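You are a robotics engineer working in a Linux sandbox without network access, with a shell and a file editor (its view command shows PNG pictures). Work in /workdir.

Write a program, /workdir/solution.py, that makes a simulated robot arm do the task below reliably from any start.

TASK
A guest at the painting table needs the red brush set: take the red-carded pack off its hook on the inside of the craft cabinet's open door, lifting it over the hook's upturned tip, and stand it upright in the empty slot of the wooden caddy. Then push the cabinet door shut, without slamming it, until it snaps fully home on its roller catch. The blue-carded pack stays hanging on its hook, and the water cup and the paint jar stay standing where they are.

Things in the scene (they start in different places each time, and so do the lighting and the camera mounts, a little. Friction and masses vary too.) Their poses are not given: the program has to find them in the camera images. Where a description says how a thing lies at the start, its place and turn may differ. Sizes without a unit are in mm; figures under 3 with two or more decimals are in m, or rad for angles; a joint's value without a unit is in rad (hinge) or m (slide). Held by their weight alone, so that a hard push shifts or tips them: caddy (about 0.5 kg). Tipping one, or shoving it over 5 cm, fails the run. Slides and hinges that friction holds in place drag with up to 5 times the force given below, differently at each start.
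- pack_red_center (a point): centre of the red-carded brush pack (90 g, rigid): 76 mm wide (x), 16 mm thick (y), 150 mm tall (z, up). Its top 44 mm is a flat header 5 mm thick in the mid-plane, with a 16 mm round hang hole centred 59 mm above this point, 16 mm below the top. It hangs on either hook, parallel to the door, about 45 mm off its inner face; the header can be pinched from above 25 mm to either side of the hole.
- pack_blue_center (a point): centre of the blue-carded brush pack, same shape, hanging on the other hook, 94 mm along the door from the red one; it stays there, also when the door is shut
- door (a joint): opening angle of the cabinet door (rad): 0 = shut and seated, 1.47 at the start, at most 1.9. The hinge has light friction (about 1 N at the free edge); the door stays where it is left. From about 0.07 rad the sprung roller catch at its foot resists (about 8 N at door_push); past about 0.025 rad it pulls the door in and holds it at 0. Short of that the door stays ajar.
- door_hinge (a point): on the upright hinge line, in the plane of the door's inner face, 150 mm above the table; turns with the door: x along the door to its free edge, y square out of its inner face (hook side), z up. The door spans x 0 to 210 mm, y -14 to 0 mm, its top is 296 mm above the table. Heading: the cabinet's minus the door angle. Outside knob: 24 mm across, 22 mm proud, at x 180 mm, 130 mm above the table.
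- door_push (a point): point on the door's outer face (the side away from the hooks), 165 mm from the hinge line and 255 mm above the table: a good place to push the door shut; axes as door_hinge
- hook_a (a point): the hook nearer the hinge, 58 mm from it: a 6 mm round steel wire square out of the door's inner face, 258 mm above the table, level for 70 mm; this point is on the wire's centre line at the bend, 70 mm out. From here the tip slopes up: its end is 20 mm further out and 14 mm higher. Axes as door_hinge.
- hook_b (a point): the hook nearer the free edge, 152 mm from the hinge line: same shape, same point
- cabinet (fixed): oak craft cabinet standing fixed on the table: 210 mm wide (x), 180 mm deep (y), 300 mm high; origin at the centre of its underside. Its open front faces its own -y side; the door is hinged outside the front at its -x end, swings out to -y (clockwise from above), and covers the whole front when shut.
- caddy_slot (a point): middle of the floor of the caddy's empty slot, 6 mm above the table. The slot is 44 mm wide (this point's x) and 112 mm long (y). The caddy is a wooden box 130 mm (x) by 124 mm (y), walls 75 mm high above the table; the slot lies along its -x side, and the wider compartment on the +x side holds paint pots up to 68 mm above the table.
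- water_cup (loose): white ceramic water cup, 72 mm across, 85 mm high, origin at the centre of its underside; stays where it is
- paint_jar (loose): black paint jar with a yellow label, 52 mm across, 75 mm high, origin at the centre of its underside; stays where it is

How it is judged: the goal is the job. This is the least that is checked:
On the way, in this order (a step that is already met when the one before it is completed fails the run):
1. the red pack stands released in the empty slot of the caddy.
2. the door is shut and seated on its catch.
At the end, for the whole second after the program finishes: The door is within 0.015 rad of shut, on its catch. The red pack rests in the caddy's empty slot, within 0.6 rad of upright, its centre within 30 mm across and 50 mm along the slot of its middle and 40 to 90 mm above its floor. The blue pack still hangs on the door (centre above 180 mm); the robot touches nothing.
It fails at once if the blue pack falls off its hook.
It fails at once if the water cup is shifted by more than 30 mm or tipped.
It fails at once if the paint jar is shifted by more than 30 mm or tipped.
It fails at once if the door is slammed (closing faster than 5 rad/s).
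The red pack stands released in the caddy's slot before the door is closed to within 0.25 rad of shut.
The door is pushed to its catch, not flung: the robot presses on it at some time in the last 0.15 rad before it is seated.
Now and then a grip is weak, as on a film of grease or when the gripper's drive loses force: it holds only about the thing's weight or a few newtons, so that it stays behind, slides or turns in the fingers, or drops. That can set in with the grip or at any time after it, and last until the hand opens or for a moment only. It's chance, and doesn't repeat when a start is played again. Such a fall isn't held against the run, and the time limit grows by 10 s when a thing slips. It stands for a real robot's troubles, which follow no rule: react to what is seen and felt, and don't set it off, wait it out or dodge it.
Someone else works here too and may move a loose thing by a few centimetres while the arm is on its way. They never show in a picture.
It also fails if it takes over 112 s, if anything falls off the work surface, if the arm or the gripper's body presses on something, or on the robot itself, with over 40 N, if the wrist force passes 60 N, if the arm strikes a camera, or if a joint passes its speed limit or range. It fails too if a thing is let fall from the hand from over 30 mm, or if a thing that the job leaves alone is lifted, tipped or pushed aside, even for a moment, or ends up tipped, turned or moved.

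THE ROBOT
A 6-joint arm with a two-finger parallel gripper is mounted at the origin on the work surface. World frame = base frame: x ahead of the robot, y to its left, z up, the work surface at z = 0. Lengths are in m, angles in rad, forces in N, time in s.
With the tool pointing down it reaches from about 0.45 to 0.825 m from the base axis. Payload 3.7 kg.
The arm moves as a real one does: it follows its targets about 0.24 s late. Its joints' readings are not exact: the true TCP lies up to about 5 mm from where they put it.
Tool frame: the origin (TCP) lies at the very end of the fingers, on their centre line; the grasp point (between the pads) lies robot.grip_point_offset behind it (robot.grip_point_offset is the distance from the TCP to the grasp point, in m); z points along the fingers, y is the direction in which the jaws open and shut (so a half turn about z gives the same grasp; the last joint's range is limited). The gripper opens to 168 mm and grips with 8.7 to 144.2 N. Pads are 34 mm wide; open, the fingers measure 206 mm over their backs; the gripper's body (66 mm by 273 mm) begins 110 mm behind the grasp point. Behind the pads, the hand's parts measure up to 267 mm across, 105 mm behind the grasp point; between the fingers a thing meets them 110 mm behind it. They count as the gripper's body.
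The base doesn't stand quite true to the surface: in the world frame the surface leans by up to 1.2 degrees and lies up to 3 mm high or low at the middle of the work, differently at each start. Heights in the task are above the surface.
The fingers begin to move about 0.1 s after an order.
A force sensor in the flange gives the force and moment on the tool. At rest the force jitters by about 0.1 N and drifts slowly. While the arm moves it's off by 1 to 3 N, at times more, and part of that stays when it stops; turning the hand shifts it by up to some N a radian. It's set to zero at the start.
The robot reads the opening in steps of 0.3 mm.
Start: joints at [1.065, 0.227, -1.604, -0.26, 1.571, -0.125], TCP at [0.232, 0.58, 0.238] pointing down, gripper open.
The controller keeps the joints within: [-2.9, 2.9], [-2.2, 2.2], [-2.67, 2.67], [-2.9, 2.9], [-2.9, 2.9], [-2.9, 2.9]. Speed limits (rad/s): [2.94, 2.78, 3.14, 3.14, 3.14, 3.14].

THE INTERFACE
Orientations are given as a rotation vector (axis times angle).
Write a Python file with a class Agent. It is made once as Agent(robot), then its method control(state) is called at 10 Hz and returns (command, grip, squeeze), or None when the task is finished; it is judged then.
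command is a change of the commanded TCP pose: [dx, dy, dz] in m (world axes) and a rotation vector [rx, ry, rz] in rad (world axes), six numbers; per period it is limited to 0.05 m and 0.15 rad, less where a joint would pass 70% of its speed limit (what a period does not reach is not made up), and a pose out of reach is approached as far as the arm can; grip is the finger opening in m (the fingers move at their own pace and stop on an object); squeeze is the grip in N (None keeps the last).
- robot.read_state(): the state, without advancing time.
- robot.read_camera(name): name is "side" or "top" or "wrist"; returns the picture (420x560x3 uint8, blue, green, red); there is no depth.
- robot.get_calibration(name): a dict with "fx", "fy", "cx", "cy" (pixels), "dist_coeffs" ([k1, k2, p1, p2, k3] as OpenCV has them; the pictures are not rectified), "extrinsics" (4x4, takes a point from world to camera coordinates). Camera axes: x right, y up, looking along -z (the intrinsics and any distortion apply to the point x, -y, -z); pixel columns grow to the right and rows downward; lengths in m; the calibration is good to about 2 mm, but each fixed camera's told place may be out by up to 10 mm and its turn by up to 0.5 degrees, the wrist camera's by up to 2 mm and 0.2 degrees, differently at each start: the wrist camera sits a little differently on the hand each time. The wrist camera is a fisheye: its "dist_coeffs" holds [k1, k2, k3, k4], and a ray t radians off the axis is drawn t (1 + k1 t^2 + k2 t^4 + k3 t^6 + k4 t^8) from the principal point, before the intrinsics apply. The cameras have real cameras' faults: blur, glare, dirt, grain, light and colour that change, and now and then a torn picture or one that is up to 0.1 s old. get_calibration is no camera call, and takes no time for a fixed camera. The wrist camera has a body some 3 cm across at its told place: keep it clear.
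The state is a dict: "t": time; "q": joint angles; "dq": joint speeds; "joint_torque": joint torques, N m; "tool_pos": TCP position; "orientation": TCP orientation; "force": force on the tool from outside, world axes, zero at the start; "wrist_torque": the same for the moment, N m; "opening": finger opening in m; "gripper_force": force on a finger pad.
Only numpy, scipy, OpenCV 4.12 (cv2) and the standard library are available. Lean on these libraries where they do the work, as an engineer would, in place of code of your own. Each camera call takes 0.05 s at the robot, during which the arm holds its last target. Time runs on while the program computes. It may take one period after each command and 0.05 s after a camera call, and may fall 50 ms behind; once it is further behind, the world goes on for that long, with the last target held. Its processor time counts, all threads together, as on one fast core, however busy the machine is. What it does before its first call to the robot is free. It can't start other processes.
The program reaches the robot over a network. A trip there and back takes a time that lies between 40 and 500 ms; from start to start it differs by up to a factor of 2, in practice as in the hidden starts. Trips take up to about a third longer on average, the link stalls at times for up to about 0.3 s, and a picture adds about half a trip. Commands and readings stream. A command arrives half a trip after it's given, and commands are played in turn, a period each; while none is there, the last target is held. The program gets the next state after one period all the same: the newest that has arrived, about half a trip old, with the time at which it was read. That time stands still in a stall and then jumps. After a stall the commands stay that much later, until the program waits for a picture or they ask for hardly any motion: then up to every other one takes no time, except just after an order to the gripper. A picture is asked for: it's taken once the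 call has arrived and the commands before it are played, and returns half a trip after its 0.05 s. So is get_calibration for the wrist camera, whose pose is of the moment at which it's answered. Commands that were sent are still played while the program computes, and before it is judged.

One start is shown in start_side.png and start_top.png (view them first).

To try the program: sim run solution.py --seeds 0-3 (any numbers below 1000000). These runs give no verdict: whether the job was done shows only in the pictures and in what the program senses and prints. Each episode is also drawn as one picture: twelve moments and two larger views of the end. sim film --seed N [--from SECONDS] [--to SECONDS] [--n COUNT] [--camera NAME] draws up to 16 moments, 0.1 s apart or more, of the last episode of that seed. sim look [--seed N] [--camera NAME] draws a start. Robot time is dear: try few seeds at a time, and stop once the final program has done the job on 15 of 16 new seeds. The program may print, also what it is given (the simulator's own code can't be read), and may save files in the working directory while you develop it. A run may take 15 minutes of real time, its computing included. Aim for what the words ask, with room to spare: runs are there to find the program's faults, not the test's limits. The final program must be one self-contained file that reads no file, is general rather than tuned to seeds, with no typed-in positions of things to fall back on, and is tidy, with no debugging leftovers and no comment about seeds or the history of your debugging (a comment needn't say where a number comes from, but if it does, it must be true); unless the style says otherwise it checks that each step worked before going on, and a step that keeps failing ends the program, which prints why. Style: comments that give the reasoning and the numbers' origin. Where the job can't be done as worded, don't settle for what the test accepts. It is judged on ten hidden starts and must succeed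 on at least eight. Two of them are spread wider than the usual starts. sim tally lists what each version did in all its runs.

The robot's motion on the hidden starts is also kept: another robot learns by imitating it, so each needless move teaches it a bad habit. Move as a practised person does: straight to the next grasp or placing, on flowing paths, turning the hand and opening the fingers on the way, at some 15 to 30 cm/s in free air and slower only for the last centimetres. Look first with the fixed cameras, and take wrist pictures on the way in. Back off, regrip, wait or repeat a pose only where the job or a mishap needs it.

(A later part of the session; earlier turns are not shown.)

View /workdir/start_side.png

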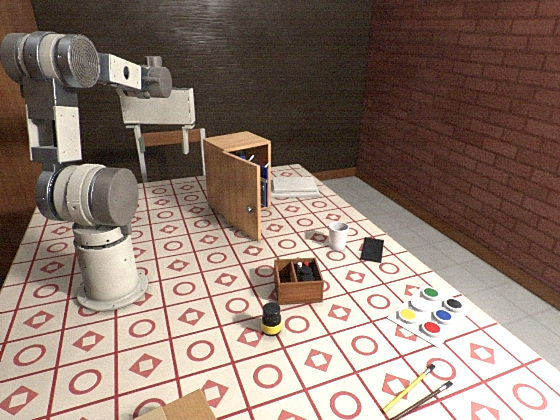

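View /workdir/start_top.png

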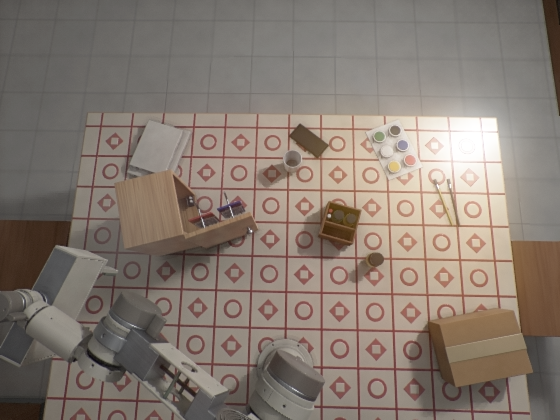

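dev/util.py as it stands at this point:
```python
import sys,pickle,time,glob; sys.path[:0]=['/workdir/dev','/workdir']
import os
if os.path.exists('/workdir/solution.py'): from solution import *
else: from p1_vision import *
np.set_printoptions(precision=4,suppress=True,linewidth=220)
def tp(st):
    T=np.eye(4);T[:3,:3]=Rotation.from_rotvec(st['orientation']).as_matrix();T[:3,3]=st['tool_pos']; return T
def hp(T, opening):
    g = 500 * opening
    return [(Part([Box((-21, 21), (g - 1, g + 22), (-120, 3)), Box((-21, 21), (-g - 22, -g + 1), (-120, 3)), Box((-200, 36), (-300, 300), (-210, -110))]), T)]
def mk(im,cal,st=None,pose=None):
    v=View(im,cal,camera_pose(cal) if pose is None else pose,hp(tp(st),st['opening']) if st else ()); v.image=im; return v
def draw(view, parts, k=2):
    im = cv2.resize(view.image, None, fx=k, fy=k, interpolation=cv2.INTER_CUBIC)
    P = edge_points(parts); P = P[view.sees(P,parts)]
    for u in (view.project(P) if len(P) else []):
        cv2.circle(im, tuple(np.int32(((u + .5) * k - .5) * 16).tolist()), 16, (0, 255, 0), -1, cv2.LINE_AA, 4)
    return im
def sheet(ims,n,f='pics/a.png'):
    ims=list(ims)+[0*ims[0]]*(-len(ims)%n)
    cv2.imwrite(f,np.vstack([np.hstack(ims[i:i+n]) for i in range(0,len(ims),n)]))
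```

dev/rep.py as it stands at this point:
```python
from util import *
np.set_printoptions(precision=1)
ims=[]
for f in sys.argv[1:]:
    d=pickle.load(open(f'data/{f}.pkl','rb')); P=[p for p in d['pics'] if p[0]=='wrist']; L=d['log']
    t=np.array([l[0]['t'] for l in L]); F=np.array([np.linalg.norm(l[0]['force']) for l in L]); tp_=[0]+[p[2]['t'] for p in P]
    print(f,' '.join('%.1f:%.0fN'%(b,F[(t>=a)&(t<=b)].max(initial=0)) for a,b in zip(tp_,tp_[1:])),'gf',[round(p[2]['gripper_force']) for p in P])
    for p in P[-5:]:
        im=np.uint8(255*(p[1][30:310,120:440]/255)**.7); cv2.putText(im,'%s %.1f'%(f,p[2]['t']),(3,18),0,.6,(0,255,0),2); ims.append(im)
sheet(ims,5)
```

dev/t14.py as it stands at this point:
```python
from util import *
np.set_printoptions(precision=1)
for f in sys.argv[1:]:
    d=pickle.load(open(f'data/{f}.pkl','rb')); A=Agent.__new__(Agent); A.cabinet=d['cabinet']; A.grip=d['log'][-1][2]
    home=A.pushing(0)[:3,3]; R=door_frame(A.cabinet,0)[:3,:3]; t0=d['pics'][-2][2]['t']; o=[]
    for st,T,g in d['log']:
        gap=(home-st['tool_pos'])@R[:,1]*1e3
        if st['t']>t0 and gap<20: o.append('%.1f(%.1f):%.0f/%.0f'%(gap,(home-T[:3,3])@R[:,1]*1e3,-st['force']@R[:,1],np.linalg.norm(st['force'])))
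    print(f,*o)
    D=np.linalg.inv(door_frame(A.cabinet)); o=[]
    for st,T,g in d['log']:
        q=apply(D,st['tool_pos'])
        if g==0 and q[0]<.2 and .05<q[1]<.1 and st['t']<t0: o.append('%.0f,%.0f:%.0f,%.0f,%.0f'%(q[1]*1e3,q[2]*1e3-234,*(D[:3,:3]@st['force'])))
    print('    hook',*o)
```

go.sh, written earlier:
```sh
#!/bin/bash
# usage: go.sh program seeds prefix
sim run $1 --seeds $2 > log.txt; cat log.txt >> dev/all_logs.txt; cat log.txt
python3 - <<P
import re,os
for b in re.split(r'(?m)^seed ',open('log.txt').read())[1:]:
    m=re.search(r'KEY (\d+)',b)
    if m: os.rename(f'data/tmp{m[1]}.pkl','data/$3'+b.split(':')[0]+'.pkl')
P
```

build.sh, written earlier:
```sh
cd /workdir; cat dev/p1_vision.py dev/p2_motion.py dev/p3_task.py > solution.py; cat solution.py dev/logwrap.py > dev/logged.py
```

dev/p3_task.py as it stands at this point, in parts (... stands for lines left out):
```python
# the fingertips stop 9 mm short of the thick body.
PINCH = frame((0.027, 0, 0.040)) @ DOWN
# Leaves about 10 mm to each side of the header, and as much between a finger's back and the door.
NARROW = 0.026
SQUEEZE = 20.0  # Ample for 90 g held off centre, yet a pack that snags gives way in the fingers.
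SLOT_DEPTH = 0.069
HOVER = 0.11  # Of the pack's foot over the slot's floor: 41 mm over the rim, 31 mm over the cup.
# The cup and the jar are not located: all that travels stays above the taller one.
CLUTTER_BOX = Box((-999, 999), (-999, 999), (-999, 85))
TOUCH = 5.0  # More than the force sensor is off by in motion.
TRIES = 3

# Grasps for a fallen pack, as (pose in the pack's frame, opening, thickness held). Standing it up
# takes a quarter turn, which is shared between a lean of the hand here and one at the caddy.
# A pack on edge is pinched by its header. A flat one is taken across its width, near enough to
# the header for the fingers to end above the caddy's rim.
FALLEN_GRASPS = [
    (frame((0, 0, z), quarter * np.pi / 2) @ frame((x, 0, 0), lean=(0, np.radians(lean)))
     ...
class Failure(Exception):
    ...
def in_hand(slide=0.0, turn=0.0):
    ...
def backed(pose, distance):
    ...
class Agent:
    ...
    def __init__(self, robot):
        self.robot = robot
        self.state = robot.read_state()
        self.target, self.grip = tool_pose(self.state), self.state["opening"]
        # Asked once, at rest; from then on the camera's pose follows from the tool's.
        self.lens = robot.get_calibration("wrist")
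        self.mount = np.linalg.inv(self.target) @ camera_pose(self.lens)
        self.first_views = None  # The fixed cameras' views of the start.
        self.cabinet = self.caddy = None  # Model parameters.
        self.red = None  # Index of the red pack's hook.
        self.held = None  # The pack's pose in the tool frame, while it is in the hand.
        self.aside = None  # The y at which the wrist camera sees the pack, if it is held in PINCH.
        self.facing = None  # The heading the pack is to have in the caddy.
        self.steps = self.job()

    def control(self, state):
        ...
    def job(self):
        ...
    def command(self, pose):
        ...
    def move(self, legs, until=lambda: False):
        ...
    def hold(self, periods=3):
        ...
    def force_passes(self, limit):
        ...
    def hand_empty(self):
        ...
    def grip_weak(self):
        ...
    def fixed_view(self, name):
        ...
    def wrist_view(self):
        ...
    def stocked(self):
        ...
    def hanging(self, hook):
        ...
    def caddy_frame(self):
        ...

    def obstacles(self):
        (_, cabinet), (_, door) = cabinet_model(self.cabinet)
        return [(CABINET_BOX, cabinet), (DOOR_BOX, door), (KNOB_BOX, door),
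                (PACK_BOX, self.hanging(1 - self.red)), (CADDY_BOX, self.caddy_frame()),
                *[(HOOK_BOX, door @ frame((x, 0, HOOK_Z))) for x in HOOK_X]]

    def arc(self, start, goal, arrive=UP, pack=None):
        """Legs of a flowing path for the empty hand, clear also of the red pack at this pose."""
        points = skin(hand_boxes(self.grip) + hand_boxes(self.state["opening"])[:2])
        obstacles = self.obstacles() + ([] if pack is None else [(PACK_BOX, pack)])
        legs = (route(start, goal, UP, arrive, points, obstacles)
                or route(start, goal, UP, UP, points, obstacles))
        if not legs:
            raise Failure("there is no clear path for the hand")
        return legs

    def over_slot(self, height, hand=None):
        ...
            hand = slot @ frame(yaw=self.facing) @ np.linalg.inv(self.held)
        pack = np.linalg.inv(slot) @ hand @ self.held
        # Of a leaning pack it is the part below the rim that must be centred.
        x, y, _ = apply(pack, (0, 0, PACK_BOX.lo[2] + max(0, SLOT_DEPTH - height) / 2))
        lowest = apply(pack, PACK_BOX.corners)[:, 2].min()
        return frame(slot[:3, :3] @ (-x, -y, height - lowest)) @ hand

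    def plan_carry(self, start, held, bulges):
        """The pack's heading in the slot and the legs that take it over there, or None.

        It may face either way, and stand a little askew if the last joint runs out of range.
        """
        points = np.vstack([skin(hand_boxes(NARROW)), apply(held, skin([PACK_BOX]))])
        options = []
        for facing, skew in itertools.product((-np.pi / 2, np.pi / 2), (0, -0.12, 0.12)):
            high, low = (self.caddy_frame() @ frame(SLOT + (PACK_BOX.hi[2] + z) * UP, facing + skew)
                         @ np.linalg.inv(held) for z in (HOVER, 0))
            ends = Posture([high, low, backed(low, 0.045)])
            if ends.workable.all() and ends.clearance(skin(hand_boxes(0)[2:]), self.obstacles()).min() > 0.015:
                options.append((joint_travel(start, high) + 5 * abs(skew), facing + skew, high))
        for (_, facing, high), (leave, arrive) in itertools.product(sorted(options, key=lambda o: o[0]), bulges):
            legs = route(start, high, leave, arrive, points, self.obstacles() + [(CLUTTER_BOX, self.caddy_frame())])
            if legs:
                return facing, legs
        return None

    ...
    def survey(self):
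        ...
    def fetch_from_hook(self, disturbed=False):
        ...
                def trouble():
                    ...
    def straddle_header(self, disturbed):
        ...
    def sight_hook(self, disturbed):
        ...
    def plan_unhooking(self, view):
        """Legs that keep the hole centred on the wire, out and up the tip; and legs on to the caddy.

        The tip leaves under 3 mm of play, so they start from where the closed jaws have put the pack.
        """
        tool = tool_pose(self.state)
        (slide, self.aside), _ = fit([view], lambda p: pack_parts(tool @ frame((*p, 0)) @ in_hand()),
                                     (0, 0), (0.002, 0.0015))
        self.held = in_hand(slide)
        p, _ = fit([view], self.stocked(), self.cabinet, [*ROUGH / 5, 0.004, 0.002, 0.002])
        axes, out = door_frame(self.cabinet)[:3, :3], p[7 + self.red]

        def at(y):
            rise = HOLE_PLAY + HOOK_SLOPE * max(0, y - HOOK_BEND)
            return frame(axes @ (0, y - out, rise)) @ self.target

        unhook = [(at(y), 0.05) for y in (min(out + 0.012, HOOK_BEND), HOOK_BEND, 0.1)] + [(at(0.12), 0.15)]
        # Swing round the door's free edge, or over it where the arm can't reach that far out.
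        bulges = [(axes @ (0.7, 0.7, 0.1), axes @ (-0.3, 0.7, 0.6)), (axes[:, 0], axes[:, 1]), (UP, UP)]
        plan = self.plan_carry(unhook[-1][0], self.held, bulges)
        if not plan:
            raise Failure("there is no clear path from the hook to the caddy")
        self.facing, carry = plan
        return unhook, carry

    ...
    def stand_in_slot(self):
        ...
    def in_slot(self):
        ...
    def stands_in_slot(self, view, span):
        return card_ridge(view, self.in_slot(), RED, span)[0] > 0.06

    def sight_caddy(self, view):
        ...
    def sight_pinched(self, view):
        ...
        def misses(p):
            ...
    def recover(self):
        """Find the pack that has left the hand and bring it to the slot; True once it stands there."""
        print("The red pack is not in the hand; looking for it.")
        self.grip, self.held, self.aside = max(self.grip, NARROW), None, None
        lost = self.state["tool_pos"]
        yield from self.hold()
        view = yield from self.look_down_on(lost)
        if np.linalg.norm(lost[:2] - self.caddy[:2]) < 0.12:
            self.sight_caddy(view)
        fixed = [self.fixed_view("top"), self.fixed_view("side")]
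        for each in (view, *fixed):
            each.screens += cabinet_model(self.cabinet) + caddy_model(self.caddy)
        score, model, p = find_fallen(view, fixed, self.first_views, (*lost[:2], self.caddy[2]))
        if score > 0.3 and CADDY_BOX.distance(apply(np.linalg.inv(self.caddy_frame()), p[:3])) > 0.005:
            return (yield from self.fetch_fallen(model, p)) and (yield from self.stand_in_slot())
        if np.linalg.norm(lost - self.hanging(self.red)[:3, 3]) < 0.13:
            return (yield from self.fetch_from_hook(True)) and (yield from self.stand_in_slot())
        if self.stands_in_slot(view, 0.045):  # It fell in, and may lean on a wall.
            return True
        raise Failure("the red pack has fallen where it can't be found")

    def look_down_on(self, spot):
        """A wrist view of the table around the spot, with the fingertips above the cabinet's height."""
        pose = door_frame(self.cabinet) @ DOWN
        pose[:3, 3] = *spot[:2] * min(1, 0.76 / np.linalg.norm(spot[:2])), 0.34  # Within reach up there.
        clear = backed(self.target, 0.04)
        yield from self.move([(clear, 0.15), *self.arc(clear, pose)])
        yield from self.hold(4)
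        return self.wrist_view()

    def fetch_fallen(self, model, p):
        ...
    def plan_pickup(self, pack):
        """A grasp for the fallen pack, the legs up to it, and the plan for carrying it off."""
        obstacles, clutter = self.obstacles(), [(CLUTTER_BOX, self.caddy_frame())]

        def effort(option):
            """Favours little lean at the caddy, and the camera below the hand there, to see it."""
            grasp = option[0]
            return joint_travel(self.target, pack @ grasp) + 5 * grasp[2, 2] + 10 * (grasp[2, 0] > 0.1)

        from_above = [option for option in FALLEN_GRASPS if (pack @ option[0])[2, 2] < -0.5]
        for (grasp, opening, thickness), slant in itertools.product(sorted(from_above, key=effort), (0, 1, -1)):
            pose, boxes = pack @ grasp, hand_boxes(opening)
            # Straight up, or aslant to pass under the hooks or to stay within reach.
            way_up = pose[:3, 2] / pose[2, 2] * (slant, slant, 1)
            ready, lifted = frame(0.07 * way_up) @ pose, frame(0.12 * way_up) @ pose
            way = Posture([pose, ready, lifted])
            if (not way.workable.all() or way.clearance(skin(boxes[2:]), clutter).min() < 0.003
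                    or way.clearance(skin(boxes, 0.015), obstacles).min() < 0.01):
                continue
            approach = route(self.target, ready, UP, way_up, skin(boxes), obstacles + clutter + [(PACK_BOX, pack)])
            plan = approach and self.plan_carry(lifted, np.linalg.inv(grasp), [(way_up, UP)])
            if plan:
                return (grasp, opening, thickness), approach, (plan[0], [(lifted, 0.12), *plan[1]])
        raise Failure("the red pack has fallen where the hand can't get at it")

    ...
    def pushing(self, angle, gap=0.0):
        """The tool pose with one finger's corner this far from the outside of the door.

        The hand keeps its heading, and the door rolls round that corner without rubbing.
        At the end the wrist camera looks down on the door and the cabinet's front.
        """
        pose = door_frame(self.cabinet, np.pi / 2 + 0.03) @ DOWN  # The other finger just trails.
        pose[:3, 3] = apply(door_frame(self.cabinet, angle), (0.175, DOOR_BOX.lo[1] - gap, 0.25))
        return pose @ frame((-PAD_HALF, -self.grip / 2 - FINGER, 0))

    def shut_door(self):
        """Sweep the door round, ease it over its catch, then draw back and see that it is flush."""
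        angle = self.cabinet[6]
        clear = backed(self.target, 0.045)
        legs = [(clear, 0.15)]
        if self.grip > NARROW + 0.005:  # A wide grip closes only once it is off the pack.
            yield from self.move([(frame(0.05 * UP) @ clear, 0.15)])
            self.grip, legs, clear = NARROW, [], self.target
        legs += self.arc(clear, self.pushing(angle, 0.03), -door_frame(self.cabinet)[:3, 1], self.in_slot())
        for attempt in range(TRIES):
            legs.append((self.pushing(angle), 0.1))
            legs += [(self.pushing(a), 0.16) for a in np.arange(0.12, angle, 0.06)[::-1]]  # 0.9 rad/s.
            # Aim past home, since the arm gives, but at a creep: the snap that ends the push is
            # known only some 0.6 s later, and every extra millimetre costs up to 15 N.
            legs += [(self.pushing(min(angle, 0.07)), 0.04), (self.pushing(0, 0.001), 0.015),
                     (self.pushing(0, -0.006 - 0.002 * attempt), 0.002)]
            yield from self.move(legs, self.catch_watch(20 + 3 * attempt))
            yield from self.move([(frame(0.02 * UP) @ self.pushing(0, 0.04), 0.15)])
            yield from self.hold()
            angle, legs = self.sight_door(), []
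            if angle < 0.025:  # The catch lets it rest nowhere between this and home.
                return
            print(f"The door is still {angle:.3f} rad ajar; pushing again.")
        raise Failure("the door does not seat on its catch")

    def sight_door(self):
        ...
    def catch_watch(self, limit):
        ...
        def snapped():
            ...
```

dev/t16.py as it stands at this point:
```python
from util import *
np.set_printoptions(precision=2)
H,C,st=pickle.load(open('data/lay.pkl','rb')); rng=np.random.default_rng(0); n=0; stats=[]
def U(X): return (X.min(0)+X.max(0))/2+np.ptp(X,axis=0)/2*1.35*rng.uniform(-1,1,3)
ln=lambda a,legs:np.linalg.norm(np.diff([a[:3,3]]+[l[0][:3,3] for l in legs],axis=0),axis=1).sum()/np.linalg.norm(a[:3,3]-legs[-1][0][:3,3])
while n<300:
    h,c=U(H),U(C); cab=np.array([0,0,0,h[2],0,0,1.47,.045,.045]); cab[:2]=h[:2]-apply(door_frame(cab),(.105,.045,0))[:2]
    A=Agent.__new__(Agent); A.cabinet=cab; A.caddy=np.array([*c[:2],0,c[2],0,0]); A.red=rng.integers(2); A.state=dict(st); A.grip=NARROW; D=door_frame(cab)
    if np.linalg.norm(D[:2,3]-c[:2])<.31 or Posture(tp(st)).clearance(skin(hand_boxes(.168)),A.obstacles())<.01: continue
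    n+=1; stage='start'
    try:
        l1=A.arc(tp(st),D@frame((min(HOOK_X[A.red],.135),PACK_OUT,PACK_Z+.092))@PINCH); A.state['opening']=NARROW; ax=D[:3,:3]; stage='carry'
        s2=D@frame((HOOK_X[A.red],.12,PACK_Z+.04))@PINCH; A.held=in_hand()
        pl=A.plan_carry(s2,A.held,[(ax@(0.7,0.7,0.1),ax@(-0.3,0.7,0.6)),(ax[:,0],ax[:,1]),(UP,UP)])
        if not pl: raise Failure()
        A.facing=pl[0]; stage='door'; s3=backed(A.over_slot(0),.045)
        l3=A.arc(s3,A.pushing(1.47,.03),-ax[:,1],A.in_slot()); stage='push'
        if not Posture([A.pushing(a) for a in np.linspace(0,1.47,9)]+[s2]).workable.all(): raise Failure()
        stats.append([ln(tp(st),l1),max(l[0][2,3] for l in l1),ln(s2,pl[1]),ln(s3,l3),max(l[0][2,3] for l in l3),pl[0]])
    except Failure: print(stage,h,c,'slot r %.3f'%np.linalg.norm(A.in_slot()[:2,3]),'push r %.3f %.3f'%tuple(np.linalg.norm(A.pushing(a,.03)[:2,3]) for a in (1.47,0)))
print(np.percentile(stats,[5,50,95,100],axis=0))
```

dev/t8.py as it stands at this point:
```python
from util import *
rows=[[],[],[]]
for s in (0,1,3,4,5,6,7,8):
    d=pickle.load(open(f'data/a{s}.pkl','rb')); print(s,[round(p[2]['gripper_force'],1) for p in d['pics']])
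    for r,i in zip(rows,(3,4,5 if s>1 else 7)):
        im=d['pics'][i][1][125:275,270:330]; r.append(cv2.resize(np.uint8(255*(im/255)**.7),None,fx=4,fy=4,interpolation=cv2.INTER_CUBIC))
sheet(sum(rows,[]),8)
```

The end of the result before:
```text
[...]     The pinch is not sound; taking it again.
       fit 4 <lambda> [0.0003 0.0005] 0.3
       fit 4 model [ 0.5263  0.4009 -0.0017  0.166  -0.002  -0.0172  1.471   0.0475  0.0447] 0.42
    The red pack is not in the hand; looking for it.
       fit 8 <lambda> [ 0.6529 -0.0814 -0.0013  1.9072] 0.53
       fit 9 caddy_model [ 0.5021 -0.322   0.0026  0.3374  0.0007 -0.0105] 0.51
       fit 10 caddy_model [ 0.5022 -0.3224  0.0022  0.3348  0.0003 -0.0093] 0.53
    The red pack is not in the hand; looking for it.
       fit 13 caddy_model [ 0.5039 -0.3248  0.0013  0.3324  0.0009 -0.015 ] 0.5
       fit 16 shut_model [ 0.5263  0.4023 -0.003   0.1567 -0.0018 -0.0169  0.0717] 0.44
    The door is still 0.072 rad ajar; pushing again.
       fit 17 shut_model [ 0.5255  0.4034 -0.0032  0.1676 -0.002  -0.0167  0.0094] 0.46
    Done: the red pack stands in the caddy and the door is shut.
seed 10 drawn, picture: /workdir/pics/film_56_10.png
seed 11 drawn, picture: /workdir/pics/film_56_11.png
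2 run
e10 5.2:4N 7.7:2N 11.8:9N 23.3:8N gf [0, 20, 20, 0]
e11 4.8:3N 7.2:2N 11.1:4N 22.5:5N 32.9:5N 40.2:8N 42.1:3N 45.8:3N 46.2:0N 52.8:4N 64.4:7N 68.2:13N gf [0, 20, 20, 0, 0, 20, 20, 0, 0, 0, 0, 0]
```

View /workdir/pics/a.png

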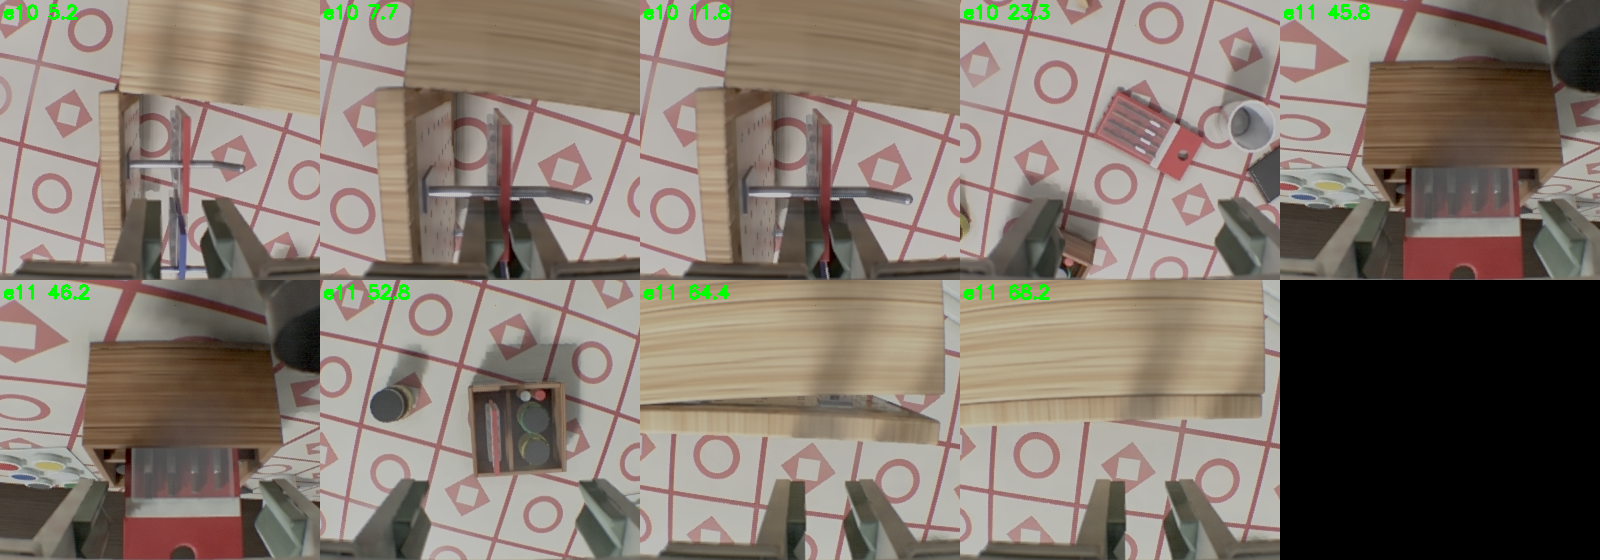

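```bash
cd /workdir; cat > dev/t17.py <<'E'
from util import *
np.set_printoptions(precision=3)
H,C,st=pickle.load(open('data/lay.pkl','rb'))
for h,c in [([0.6,0.2,0.66],[0.37,-0.18,0.4]),([0.65,-0.02,0.56],[0.35,-0.28,-0.07]),([0.55,0.06,0.75],[0.45,-0.34,0.36]),([0.64,-0.04,0.52],[0.47,-0.3,0.47]),([0.66,0.26,0.7],[0.55,-0.24,0.31]),([0.55,0,0.48],[0.34,-0.28,-0.03]),([0.45,0.29,0.14],[0.45,-0.15,-0.01]),([0.44,-0.05,0.72],[0.53,-0.38,0.15])]:
  for red in (0,1):
    cab=np.array([0,0,0,h[2],0,0,1.47,.045,.045]); cab[:2]=h[:2]-apply(door_frame(cab),(.105,.045,0))[:2]
    A=Agent.__new__(Agent); A.cabinet=cab; A.caddy=np.array([*c[:2],0,c[2],0,0]); A.red=red; A.state=dict(st); A.grip=NARROW; D=door_frame(cab); A.held=in_hand(); A.facing=-np.pi/2; ax=D[:3,:3]
    s2=D@frame((HOOK_X[A.red],.12,PACK_Z+.04))@PINCH; pts=np.vstack([skin(hand_boxes(NARROW)),apply(A.held,skin([PACK_BOX]))])
    P=Posture([s2,A.over_slot(HOVER),A.over_slot(0),A.pushing(1.47,.03)])
    pl=A.plan_carry(s2,A.held,[(ax@(0.7,0.7,0.1),ax@(-0.3,0.7,0.6)),(ax[:,0],ax[:,1]),(UP,UP)])
    p2=A.plan_carry(s2,A.held,[(ax@(0.95,0.3,0),ax@(0.5,0.85,0))])
    print(h,red,bool(pl),bool(p2),P.workable,P.angles[:,3],P.clearance(pts,A.obstacles()),apply(np.linalg.inv(D),A.in_slot()[:3,3])[:2],Posture(tp(st)).clearance(skin(hand_boxes(.168)),A.obstacles()))
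d=pickle.load(open('data/e10.pkl','rb')); P=d['pics']; c=d['cal']; st=P[-3][2]
V=[mk(P[-3][1],c['wrist'],st,tp(st)@d['mount']),mk(P[-2][1],c['top']),mk(P[-1][1],c['side'])]
sc,M,p=find_fallen(V[0],V[1:],[mk(P[0][1],c['top']),mk(P[1][1],c['side'])],(*st['tool_pos'][:2],0)); print(sc,p,M(p)[0][1][:3,2:])
for g,o,t in FALLEN_GRASPS:
    T=M(p)[0][1]@g
    if T[2,2]<-.5: print(g[2],Posture([T,frame(.12*UP)@T]).workable,Posture(T).angles)
E
OPENBLAS_NUM_THREADS=1 python3 dev/t17.py
```

```text
[0.6, 0.2, 0.66] 0 False True [ True  True  True  True] [2.05  2.727 2.727 2.241] [ 0.007  0.041 -0.036  0.03 ] [ 0.209 -0.418] [0.124]
[0.6, 0.2, 0.66] 1 True True [ True  True  True  True] [2.164 2.727 2.727 2.241] [ 0.007  0.041 -0.036  0.03 ] [ 0.209 -0.418] [0.124]
[0.65, -0.02, 0.56] 0 False False [ True  True  True  True] [2.284 2.455 2.455 2.486] [ 0.007  0.041 -0.036  0.03 ] [ 0.101 -0.379] [0.325]
[0.65, -0.02, 0.56] 1 True False [ True  True  True  True] [2.378 2.455 2.455 2.486] [ 0.007  0.041 -0.036  0.03 ] [ 0.101 -0.379] [0.325]
[0.55, 0.06, 0.75] 0 False True [ True  True  True  True] [2.334 2.796 2.796 2.599] [ 0.007  0.041 -0.036  0.03 ] [ 0.276 -0.354] [0.187]
[0.55, 0.06, 0.75] 1 True True [ True  True  True  True] [2.437 2.796 2.796 2.599] [ 0.007  0.041 -0.036  0.03 ] [ 0.276 -0.354] [0.187]
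[0.64, -0.04, 0.52] 0 False True [ True  True  True  True] [2.276 2.829 2.829 2.483] [ 0.007  0.041 -0.036  0.03 ] [ 0.212 -0.281] [0.337]
[0.64, -0.04, 0.52] 1 True True [ True  True  True  True] [2.372 2.829 2.829 2.483] [ 0.007  0.041 -0.036  0.03 ] [ 0.212 -0.281] [0.337]
[0.66, 0.26, 0.7] 0 False True [ True  True  True  True] [2.034 2.5   2.5   2.184] [ 0.007  0.041 -0.036  0.03 ] [ 0.357 -0.423] [0.121]
[0.66, 0.26, 0.7] 1 True True [ True  True  True  True] [2.138 2.5   2.5   2.184] [ 0.007  0.041 -0.036  0.03 ] [ 0.357 -0.423] [0.121]
[0.55, 0, 0.48] 0 False True [ True  True  True  True] [2.185 2.515 2.515 2.444] [ 0.007  0.041 -0.036  0.03 ] [ 0.203 -0.315] [0.262]
[0.55, 0, 0.48] 1 True True [ True  True  True  True] [2.303 2.515 2.515 2.444] [ 0.007  0.041 -0.036  0.03 ] [ 0.203 -0.315] [0.262]
[0.45, 0.29, 0.14] 0 True True [ True  True  True  True] [1.376 2.14  2.14  1.405] [ 0.007  0.041 -0.036  0.03 ] [ 0.523 -0.096] [0.022]
[0.45, 0.29, 0.14] 1 True True [ True  True  True  True] [1.533 2.14  2.14  1.405] [ 0.007  0.041 -0.036  0.03 ] [ 0.523 -0.096] [0.022]
[0.44, -0.05, 0.72] 0 True True [ True  True  True False] [2.517 2.534 2.534 2.871] [ 0.007  0.041 -0.036  0.03 ] [ 0.373 -0.164] [0.244]
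[0.44, -0.05, 0.72] 1 True True [ True  True  True False] [2.618 2.534 2.534 2.871] [ 0.007  0.041 -0.036  0.03 ] [ 0.373 -0.164] [0.244]
0.5404781699180603 [ 0.672 -0.122  0.     1.309] [[ 0.966  0.621]
 [-0.259 -0.108]
 [ 0.     0.008]]
[ 0.866  0.    -0.5    0.02 ] [ True  True] [[-0.289  0.523 -0.013  0.023]]
[-0.866 -0.    -0.5    0.02 ] [False False] [[-0.289  0.523 -0.013 -3.118]]
```

```bash
cd /workdir; python3 - <<'E'
s=open('dev/p3_task.py').read()
def rep(a,b):
    global s
    assert a in s,a
    s=s.replace(a,b)
rep('''        legs = (route(start, goal, UP, arrive, points, obstacles)
                or route(start, goal, UP, UP, points, obstacles))
        if not legs:
            raise Failure("there is no clear path for the hand")
        return legs
''','''        legs = route(start, goal, UP, arrive, points, obstacles)
        if legs:
            return legs
        risen = frame(max(0.01, OVERHEAD - start[2, 3]) * UP) @ start  # Hemmed in: straight up first.
        legs = route(risen, goal, UP, UP, points, obstacles)
        if legs:
            return [(risen, FAST), *legs]
        raise Failure("there is no clear path for the hand")
''')
rep('''        # Swing round the door's free edge, or over it where the arm can't reach that far out.
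        bulges = [(axes @ (0.7, 0.7, 0.1), axes @ (-0.3, 0.7, 0.6)), (axes[:, 0], axes[:, 1]), (UP, UP)]
        plan = self.plan_carry(unhook[-1][0], self.held, bulges)
        if not plan:
            raise Failure("there is no clear path from the hook to the caddy")
        self.facing, carry = plan
        return unhook, carry
''','''        return unhook, self.plan_round_door(unhook[-1][0])

    def plan_round_door(self, start):
        """Legs from just off the hook, round the door's free edge, to over the slot."""
        axes = door_frame(self.cabinet)[:3, :3]
        # One swing as a rule; if the caddy is far round behind the door, along the door first.
        past_edge = frame(axes @ (0.25 - HOOK_X[self.red], 0.02, 0.02)) @ start
        for lead, leave, arrive in (([], (0.7, 0.7, 0.1), (-0.3, 0.7, 0.6)),
                                    ([past_edge], (1, 0, 0), (0.5, 0.85, 0))):
            plan = self.plan_carry([start, *lead][-1], self.held, axes @ leave, axes @ arrive)
            if plan:
                self.facing, legs = plan
                return [(pose, FAST) for pose in lead] + legs
        raise Failure("there is no clear path from the hook to the caddy")
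''')
rep("def plan_carry(self, start, held, bulges):","def plan_carry(self, start, held, leave, arrive):")
rep("for (_, facing, high), (leave, arrive) in itertools.product(sorted(options, key=lambda o: o[0]), bulges):","for _, facing, high in sorted(options, key=lambda option: option[0]):")
rep("[(way_up, UP)])","way_up, UP)")
rep("self.obstacles() + [(CLUTTER_BOX, self.caddy_frame())])","obstacles + self.clutter())")
rep("        options = []\n","        body, obstacles, options = skin(hand_boxes(0)[2:]), self.obstacles(), []\n")
rep("ends.clearance(skin(hand_boxes(0)[2:]), self.obstacles()).min() > 0.015","ends.clearance(body, obstacles + self.clutter()).min() > 0.01")
rep("self.obstacles(), [(CLUTTER_BOX, self.caddy_frame())]","self.obstacles(), self.clutter()")
rep('''    def arc(self''','''    def clutter(self):
        """The cup and the jar are not located: count all up to the taller one's top as taken."""
        return [(Box((-999, 999), (-999, 999), (-999, 85)), self.caddy_frame())]

    def arc(self''')
rep('''# The cup and the jar are not located: all that travels stays above the taller one.
CLUTTER_BOX = Box((-999, 999), (-999, 999), (-999, 85))
''','''OVERHEAD = 0.34  # Fingertips at this height clear the cabinet, even on a leaning surface.
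''')
rep("0.76 / np.linalg.norm(spot[:2])), 0.34  # Within reach up there.","0.76 / np.linalg.norm(spot[:2])), OVERHEAD  # Its reach up there.")
rep('''        return card_ridge(view, self.in_slot(), RED, span)[0] > 0.06
''','''        """Whether the red header shows above the slot, within span of its middle."""
        pack = self.in_slot()
        eye = apply(np.linalg.inv(pack), view.eye)
        if abs(eye[1]) > eye[2]:  # A leaning hand sees its face rather than its top edge.
            face = apply(pack, [[(x, 0, 0.047) for x in np.linspace(-0.025, 0.025, 9)]])
            return np.median(view.sample(view.project(face)) @ RED_NOT_WOOD) > 0.2
        return card_ridge(view, pack, RED, span)[0] > 0.05
''')
rep('''        if score > 0.3 and CADDY_BOX.distance(apply(np.linalg.inv(self.caddy_frame()), p[:3])) > 0.005:
''','''        hook = self.hanging(self.red)
        by_hook = np.linalg.norm(lost - hook[:3, 3]) < 0.13
        # A half-hidden pack scores as little as 0.3; ask for more if something red is on the hook.
        needed = 0.42 if by_hook and card_ridge(view, hook, RED, 0.03)[0] > 0.1 else 0.3
        if score > needed and CADDY_BOX.distance(apply(np.linalg.inv(self.caddy_frame()), p[:3])) > 0.005:
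''')
rep("        if np.linalg.norm(lost - self.hanging(self.red)[:3, 3]) < 0.13:\n","        if by_hook:\n")
a=s.index('        pose = door_frame(self.cabinet, np.pi / 2 + 0.03)'); b=s.index('    def shut_door')
s=s[:a]+'''        door, side = door_frame(self.cabinet, angle), self.grip / 2 + FINGER
        pose = door_frame(self.cabinet, np.pi / 2 + self.push_skew) @ DOWN
        lead = max(0, -2 * side * pose[:3, 1] @ door[:3, 1])  # Of the other finger, if it touches first.
        pose[:3, 3] = apply(door, (0.175, DOOR_BOX.lo[1] - gap - lead, 0.25))
        return pose @ frame((-PAD_HALF, -side, 0))

'''+s[b:]
rep('''        legs += self.arc(clear, self.pushing''','''        while self.push_skew < 0.3 and not Posture(self.pushing(angle, 0.06)).workable.all():
            self.push_skew += 0.1  # The last joint is out of range.
        legs += self.arc(clear, self.pushing''')
rep('''        self.steps = self.job()''','''        self.push_skew = -0.03  # Of the hand to the cabinet, so that the outer finger pushes the door.
        self.steps = self.job()''')
rep("min(angle, 0.07)), 0.04), (self.pushing(0, 0.001), 0.015)","min(angle, 0.07)), 0.04), (self.pushing(0), 0.015)")
open('dev/p3_task.py','w').write(s)
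s=open('dev/t16.py').read()
a=s.index("        pl=A.plan_carry"); b=s.index("        A.facing=pl")
s=s[:a]+"        l2=A.plan_round_door(s2); pl=(A.facing,l2); A.push_skew=-.03\n        while A.push_skew < 0.3 and not Posture(A.pushing(1.47, 0.06)).workable.all(): A.push_skew+=.1\n"+s[b:]
open('dev/t16.py','w').write(s.replace('n<300','n<600'))
E
sed -i 's/A.grip=d/A.push_skew=-.03; A.grip=d/' dev/t14.py; sh dev/build.sh; export OPENBLAS_NUM_THREADS=1; python3 dev/t16.py;  dev/go.sh dev/logged.py 19-23 a | grep -v -e KEY -e drawn -e 'fit [1-3] '; python3 dev/rep.py a{19..23}; python3 dev/t14.py a{19..23} | grep -v hook; python3 - <<'E'
import sys; sys.path.insert(0,'dev')
from util import *
for s in [2,9,*range(13,24)]:
    d=pickle.load(open(f'data/a{s}.pkl','rb')); A=Agent.__new__(Agent); A.caddy,A.cabinet=d['caddy'],d['cabinet']; W=lambda p:mk(p[1],d['cal']['wrist'],p[2],tp(p[2])@d['mount'])
    print(s,np.array([*card_ridge(W(d['pics'][-2]),A.in_slot(),RED,.018),*[card_ridge(W(d['pics'][2]),A.hanging(d['red']),t,.004)[0] for t in (RED,BLUE)]]))
E
```

```text
seed 19: ran (24.02 s, 1.02 s of it while the program computed)
  peaks (forces smoothed over 0.04 s; joint_speed as a share of its limit): {'wrist_N': 15.47, 'joint_speed': 0.28}
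  printed:
       fit 4 caddy_model [ 0.5318 -0.32    0.0002 -0.3273  0.0109 -0.0065] 0.49
       fit 5 caddy_model [ 0.5325 -0.3201 -0.0003 -0.3265  0.01   -0.0112] 0.56
       fit 7 shut_model [ 0.6184  0.3218  0.0072 -0.5143  0.0048 -0.0122  0.0116] 0.41
    Done: the red pack stands in the caddy and the door is shut.
seed 20: ran (23.47 s, 1.13 s of it while the program computed)
  peaks (forces smoothed over 0.04 s; joint_speed as a share of its limit): {'wrist_N': 11.43, 'joint_speed': 0.28}; upsets: ['caddy was moved 26 mm at 10.5 s']
  printed:
       fit 4 caddy_model [ 0.5231 -0.2291  0.0073 -0.0261 -0.0037 -0.0055] 0.47
       fit 5 caddy_model [ 0.5242 -0.2287  0.007  -0.0253 -0.0058 -0.01  ] 0.54
       fit 7 shut_model [ 0.5367  0.2432  0.0019  0.0656 -0.0097 -0.0151  0.013 ] 0.5
    Done: the red pack stands in the caddy and the door is shut.
seed 21: ran (25.01 s, 1.12 s of it while the program computed)
  peaks (forces smoothed over 0.04 s; joint_speed as a share of its limit): {'wrist_N': 15.1, 'joint_speed': 0.31}
  printed:
       fit 4 caddy_model [ 0.3809 -0.2695  0.009  -0.0423 -0.0119 -0.0006] 0.55
       fit 5 caddy_model [ 0.3823 -0.2691  0.0093 -0.0443 -0.0094 -0.002 ] 0.61
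       fit 7 shut_model [ 0.6325  0.2742  0.0027 -0.4137 -0.0014  0.0076 -0.0067] 0.46
    Done: the red pack stands in the caddy and the door is shut.
seed 22: ran (30.93 s, 1.05 s of it while the program computed)
  peaks (forces smoothed over 0.04 s; joint_speed as a share of its limit): {'wrist_N': 12.57, 'joint_speed': 0.26}
  printed:
    The pinch is not sound; taking it again.
    The pinch is not sound; taking it again.
    The pinch is not sound; taking it again.
       fit 6 <lambda> [ 0.0003 -0.0001] 0.32
       fit 6 model [ 0.5498  0.1838  0.0009  0.1198 -0.0005  0.0059  1.4705  0.0455  0.0438] 0.43
       fit 7 caddy_model [ 0.3871 -0.3252  0.0033 -0.0814 -0.0009  0.    ] 0.54
       fit 8 caddy_model [ 0.3882 -0.3246  0.0033 -0.0812 -0.003   0.002 ] 0.49
       fit 10 shut_model [ 0.5484  0.1855  0.0003  0.1263 -0.0006  0.0086  0.0131] 0.4
    Done: the red pack stands in the caddy and the door is shut.
seed 23: ran (23.8 s, 1.04 s of it while the program computed)
  peaks (forces smoothed over 0.04 s; joint_speed as a share of its limit): {'wrist_N': 13.71, 'joint_speed': 0.27}; upsets: ['caddy was moved 27 mm at 10.6 s']
  printed:
       fit 4 caddy_model [ 0.6509 -0.2373  0.0099 -0.3463 -0.0081 -0.0123] 0.48
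       fit 5 caddy_model [ 0.6516 -0.2367  0.0095 -0.3421 -0.0083 -0.0171] 0.52
       fit 7 shut_model [ 0.6113  0.225   0.0054  0.1027 -0.0034 -0.0092 -0.0097] 0.41
    Done: the red pack stands in the caddy and the door is shut.
5 run
a19 4.6:3N 6.8:2N 11.3:6N 13.2:2N 15.3:2N 22.6:15N gf [0, 20, 20, 20, 0, 0]
a20 5.4:3N 7.8:3N 11.6:10N 13.5:2N 15.8:3N 22.0:14N gf [0, 20, 20, 20, 0, 0]
a21 5.4:2N 8.0:2N 12.2:5N 14.3:2N 16.6:2N 23.6:16N gf [0, 20, 20, 20, 0, 0]
a22 5.8:2N 8.2:2N 10.0:1N 11.6:1N 13.3:1N 18.4:3N 20.4:2N 22.8:2N 29.5:14N gf [0, 13, 9, 9, 20, 20, 20, 0, 0]
a23 5.2:3N 7.6:4N 11.7:7N 13.8:2N 15.9:1N 22.4:13N gf [0, 20, 20, 20, 0, 0]
a19 13.8(2.5):4/7 11.7(1.3):4/7 9.6(0.4):5/7 7.9(-0.2):9/13 6.3(-0.5):11/15 4.7(-0.7):10/14 3.2(-0.9):7/11 1.9(0.9):5/8 1.3(6.0):4/6 0.0(14.4):2/3 -0.6(24.3):2/2 -0.7(32.8):2/2 -0.1(37.9):-1/1 3.1(39.8):-1/2 11.0(39.8):-1/2 19.4(39.8):0/1
a20 16.4(3.3):3/4 13.8(1.9):2/4 11.0(0.9):2/4 9.9(0.1):6/10 8.5(-0.3):9/14 7.1(-0.6):8/11 5.9(-0.8):6/10 4.3(-1.0):5/7 2.6(0.9):2/4 0.2(6.0):1/2 -0.4(14.3):1/2 -0.8(24.4):2/3 -1.1(32.9):1/2 -1.1(38.2):1/2 0.3(40.2):0/1 4.5(40.2):-1/2 10.4(40.2):-1/2
a21 18.5(2.2):5/7 15.2(1.1):4/6 12.5(0.2):5/7 10.4(-0.3):9/13 9.2(-0.5):12/16 7.4(-0.7):10/14 5.8(-0.9):8/11 4.1(0.9):6/8 3.0(6.0):4/6 1.5(14.4):2/3 0.2(24.4):1/1 -0.6(32.9):5/6 -0.7(38.1):8/11 -0.6(40.1):3/4 -0.2(40.1):-1/1 6.5(40.1):-1/1 12.5(40.1):-1/1
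a22 15.2(1.4):4/5 13.5(0.5):4/5 10.9(-0.1):4/5 9.1(-0.4):9/11 8.0(-0.6):11/14 7.3(-0.8):11/13 5.3(-1.0):9/11 4.5(-1.2):8/10 2.7(0.6):5/6 0.3(5.7):1/2 -1.0(14.1):1/1 -1.4(24.1):1/1 -1.6(32.7):1/1 -1.6(38.0):1/1 -1.5(40.0):1/1 -0.2(40.0):0/1 4.4(40.0):-0/1 9.9(40.0):0/1 18.0(40.0):0/1
a23 16.1(2.4):2/5 13.0(1.2):3/6 11.1(0.4):3/6 9.5(-0.2):8/11 8.3(-0.5):8/11 8.0(-0.7):11/13 6.4(-0.9):10/11 4.9(-1.1):8/10 3.5(-1.3):5/9 2.3(0.5):3/6 1.5(5.6):2/4 -0.2(14.0):-1/2 -1.7(24.1):-2/2 -1.9(32.7):-2/3 -1.8(38.0):-2/2 -0.4(40.1):-3/3 5.5(40.1):-3/3 12.8(40.1):-2/3
2 [ 0.3561 -0.004   0.2795 -0.0521]
9 [ 0.3157 -0.005   0.3684 -0.0711]
13 [ 0.2672 -0.002   0.4161 -0.0949]
14 [ 0.2416  0.002   0.3974 -0.0742]
15 [ 0.1273  0.018   0.2984 -0.0673]
16 [ 0.2082 -0.004   0.3999 -0.1315]
17 [ 0.26    0.      0.4197 -0.0985]
18 [ 0.3003 -0.003   0.3598 -0.0726]
19 [ 0.1496  0.002   0.361  -0.097 ]
20 [ 0.2678  0.001   0.4262 -0.0986]
21 [ 0.2422 -0.004   0.3654 -0.0897]
22 [ 0.2138 -0.001   0.3925 -0.1024]
23 [ 0.28   -0.002   0.2718 -0.0318]
Traceback (most recent call last):
  File "/workdir/dev/t16.py", line 14, in <module>
    l2=A.plan_round_door(s2); pl=(A.facing,l2); A.push_skew=-.03
  File "/workdir/solution.py", line 883, in plan_round_door
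    raise Failure("there is no clear path from the hook to the caddy")
solution.Failure: there is no clear path from the hook to the caddy

During handling of the above exception, another exception occurred:

Traceback (most recent call last):
  File "/workdir/dev/t16.py", line 20, in <module>
    except Failure: print(stage,h,c,'slot r %.3f'%np.linalg.norm(A.in_slot()[:2,3]),'push r %.3f %.3f'%tuple(np.linalg.norm(A.pushing(a,.03)[:2,3]) for a in (1.47,0)))
                                                                                                       ~~~~~^^^^^^^^^^^^^^^^^^^^^^^^^^^^^^^^^^^^^^^^^^^^^^^^^^^^^^^^^^
  File "/workdir/dev/t16.py", line 20, in <genexpr>
    except Failure: print(stage,h,c,'slot r %.3f'%np.linalg.norm(A.in_slot()[:2,3]),'push r %.3f %.3f'%tuple(np.linalg.norm(A.pushing(a,.03)[:2,3]) for a in (1.47,0)))
                                                                                                                            ~~~~~~~~~^^^^^^^
  File "/workdir/solution.py", line 1088, in pushing
    pose = door_frame(self.cabinet, np.pi / 2 + self.push_skew) @ DOWN
                                                ^^^^^^^^^^^^^^
AttributeError: 'Agent' object has no attribute 'push_skew'
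```

```bash
cd /workdir; export OPENBLAS_NUM_THREADS=1; wc -l dev/p*.py; python3 - <<'E'
import pickle
for s in (22,14,21,23,15):
    d=pickle.load(open(f'data/a{s}.pkl','rb')); ev=[(l[0]['t'],'g%.0f'%(l[2]*1e3),l[0]) for l in d['log']]+[(p[2]['t'],'PIC',p[2]) for p in d['pics']]; t0=d['pics'][3][2]['t']
    print(s,' '.join('%.2f%s:%.1f/%.1f'%(t,k,st['opening']*1e3,st['gripper_force']) for t,k,st in sorted(ev,key=lambda e:e[0]) if t0-1.1<t<t0+(5.8 if s==22 else .7)))
E
sed -i 's/A.grip=NARROW;/A.grip=NARROW; A.push_skew=-.03;/' dev/t16.py; python3 dev/t16.py
```

```text
  450 dev/p1_vision.py
  123 dev/p2_motion.py
  570 dev/p3_task.py
 1143 total
22 7.25g26:26.1/0.0 7.25g0:26.1/0.0 7.44g0:26.1/0.0 7.48g0:26.1/0.0 7.68g26:26.1/0.0 8.23PIC:4.9/13.2 8.37g26:4.9/12.5 8.47g26:4.9/12.5 8.53g26:4.9/12.5 8.62g26:4.9/12.5 8.76g26:5.2/0.0 8.87g26:17.0/0.0 8.92g26:22.8/0.0 9.02g0:25.5/0.0 9.16g0:25.8/0.0 9.26g0:26.1/0.0 9.32g26:26.1/0.0 9.96PIC:4.9/9.2 10.03g26:4.9/5.9 10.17g26:4.9/5.7 10.24g26:4.9/5.7 10.33g26:4.9/5.7 10.46g26:10.3/0.0 10.56g26:22.8/0.0 10.66g26:25.5/0.0 10.76g0:25.8/0.0 10.86g0:26.1/0.0 10.88g0:26.1/0.0 10.97g26:26.1/0.0 11.58PIC:4.9/8.5 11.69g26:4.9/2.6 11.80g26:4.9/2.5 11.86g26:4.9/2.5 12.00g26:4.9/2.5 12.07g26:9.4/0.0 12.16g26:20.4/0.0 12.29g26:25.5/0.0 12.35g0:25.8/0.0 12.49g0:26.1/0.0 12.60g0:26.1/0.0 12.68g0:26.1/0.0 13.28PIC:4.9/20.0 13.54g0:4.9/20.0 13.62g0:4.9/20.0 13.73g0:4.9/20.0 13.83g0:4.9/20.0 13.94g0:4.9/20.0
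14 6.78g26:26.1/0.0 6.87g26:26.1/0.0 6.97g0:26.1/0.0 7.06g0:26.1/0.0 7.17g0:26.1/0.0 7.28g26:26.1/0.0 7.83PIC:4.9/16.1 7.94g26:4.9/14.4 8.04g26:4.9/14.3 8.13g26:4.9/14.3 8.23g26:4.9/14.3 8.34g26:14.6/0.0 8.43g26:23.7/0.0 8.51g26:25.5/0.0
21 6.91g26:26.1/0.0 6.97g26:26.1/0.0 7.12g0:26.1/0.0 7.18g0:26.1/0.0 7.30g0:26.1/0.0 7.39g0:26.1/0.0 7.97PIC:4.9/20.0 8.17g0:4.9/20.0 8.28g0:4.9/20.0 8.38g0:4.9/20.0 8.48g0:4.9/20.0 8.56g0:4.9/20.0
23 6.55g26:26.1/0.0 6.67g26:26.1/0.0 6.76g0:26.1/0.0 6.87g0:26.1/0.0 6.97g0:26.1/0.0 7.03g0:26.1/0.0 7.64PIC:4.9/20.0 7.81g0:4.9/20.0 7.93g0:4.9/20.0 8.02g0:4.9/20.0 8.14g0:4.9/20.0 8.24g0:4.9/20.0 8.29g0:4.9/20.0
15 6.77g26:26.1/0.0 6.95g0:26.1/0.0 7.03g0:26.1/0.0 7.12g0:26.1/0.0 7.25g0:26.1/0.0 7.81PIC:4.9/20.0 7.97g0:4.9/20.0 8.08g0:4.9/20.0 8.16g0:4.9/20.0 8.27g0:4.9/20.0 8.38g0:4.9/20.0 8.48g0:4.9/20.0
carry [ 0.65 -0.02  0.56] [ 0.35 -0.28 -0.07] slot r 0.421 push r 0.625 0.706
carry [ 0.64 -0.04  0.52] [ 0.47 -0.3   0.47] slot r 0.539 push r 0.618 0.701
carry [0.65 0.2  0.73] [ 0.54 -0.11  0.32] slot r 0.521 push r 0.634 0.749
carry [0.66 0.26 0.7 ] [ 0.55 -0.24  0.31] slot r 0.576 push r 0.642 0.781
carry [0.65 0.1  0.68] [ 0.34 -0.37 -0.45] slot r 0.471 push r 0.628 0.723
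carry [0.65 0.17 0.62] [ 0.44 -0.27  0.06] slot r 0.485 push r 0.620 0.748
carry [0.65 0.26 0.68] [ 0.4  -0.15  0.34] slot r 0.398 push r 0.635 0.778
carry [ 0.64 -0.06  0.73] [ 0.39 -0.32  0.22] slot r 0.482 push r 0.654 0.682
carry [0.59 0.03 0.07] [ 0.34 -0.15 -0.26] slot r 0.330 push r 0.493 0.684
carry [ 0.65 -0.01  0.46] [ 0.49 -0.32 -0.44] slot r 0.549 push r 0.611 0.716
carry [0.64 0.11 0.63] [ 0.55 -0.18 -0.03] slot r 0.544 push r 0.606 0.714
carry [0.65 0.01 0.44] [ 0.52 -0.3   0.17] slot r 0.576 push r 0.599 0.716
carry [0.64 0.28 0.69] [ 0.34 -0.29 -0.06] slot r 0.416 push r 0.628 0.775
carry [0.65 0.17 0.5 ] [ 0.61 -0.13 -0.37] slot r 0.592 push r 0.603 0.755
carry [0.66 0.07 0.38] [ 0.46 -0.26  0.13] slot r 0.496 push r 0.596 0.742
carry [0.57 0.2  0.31] [ 0.34 -0.12 -0.47] slot r 0.326 push r 0.502 0.699
carry [0.65 0.03 0.54] [ 0.56 -0.29 -0.38] slot r 0.591 push r 0.616 0.717
[[ 1.02  0.34  1.01  1.01  0.25 -1.57]
 [ 1.04  0.35  1.04  1.03  0.25 -1.57]
 [ 1.13  0.37  1.38  1.33  0.25 -1.57]
 [ 1.54  0.47  1.86  2.55  0.41  1.57]]
```

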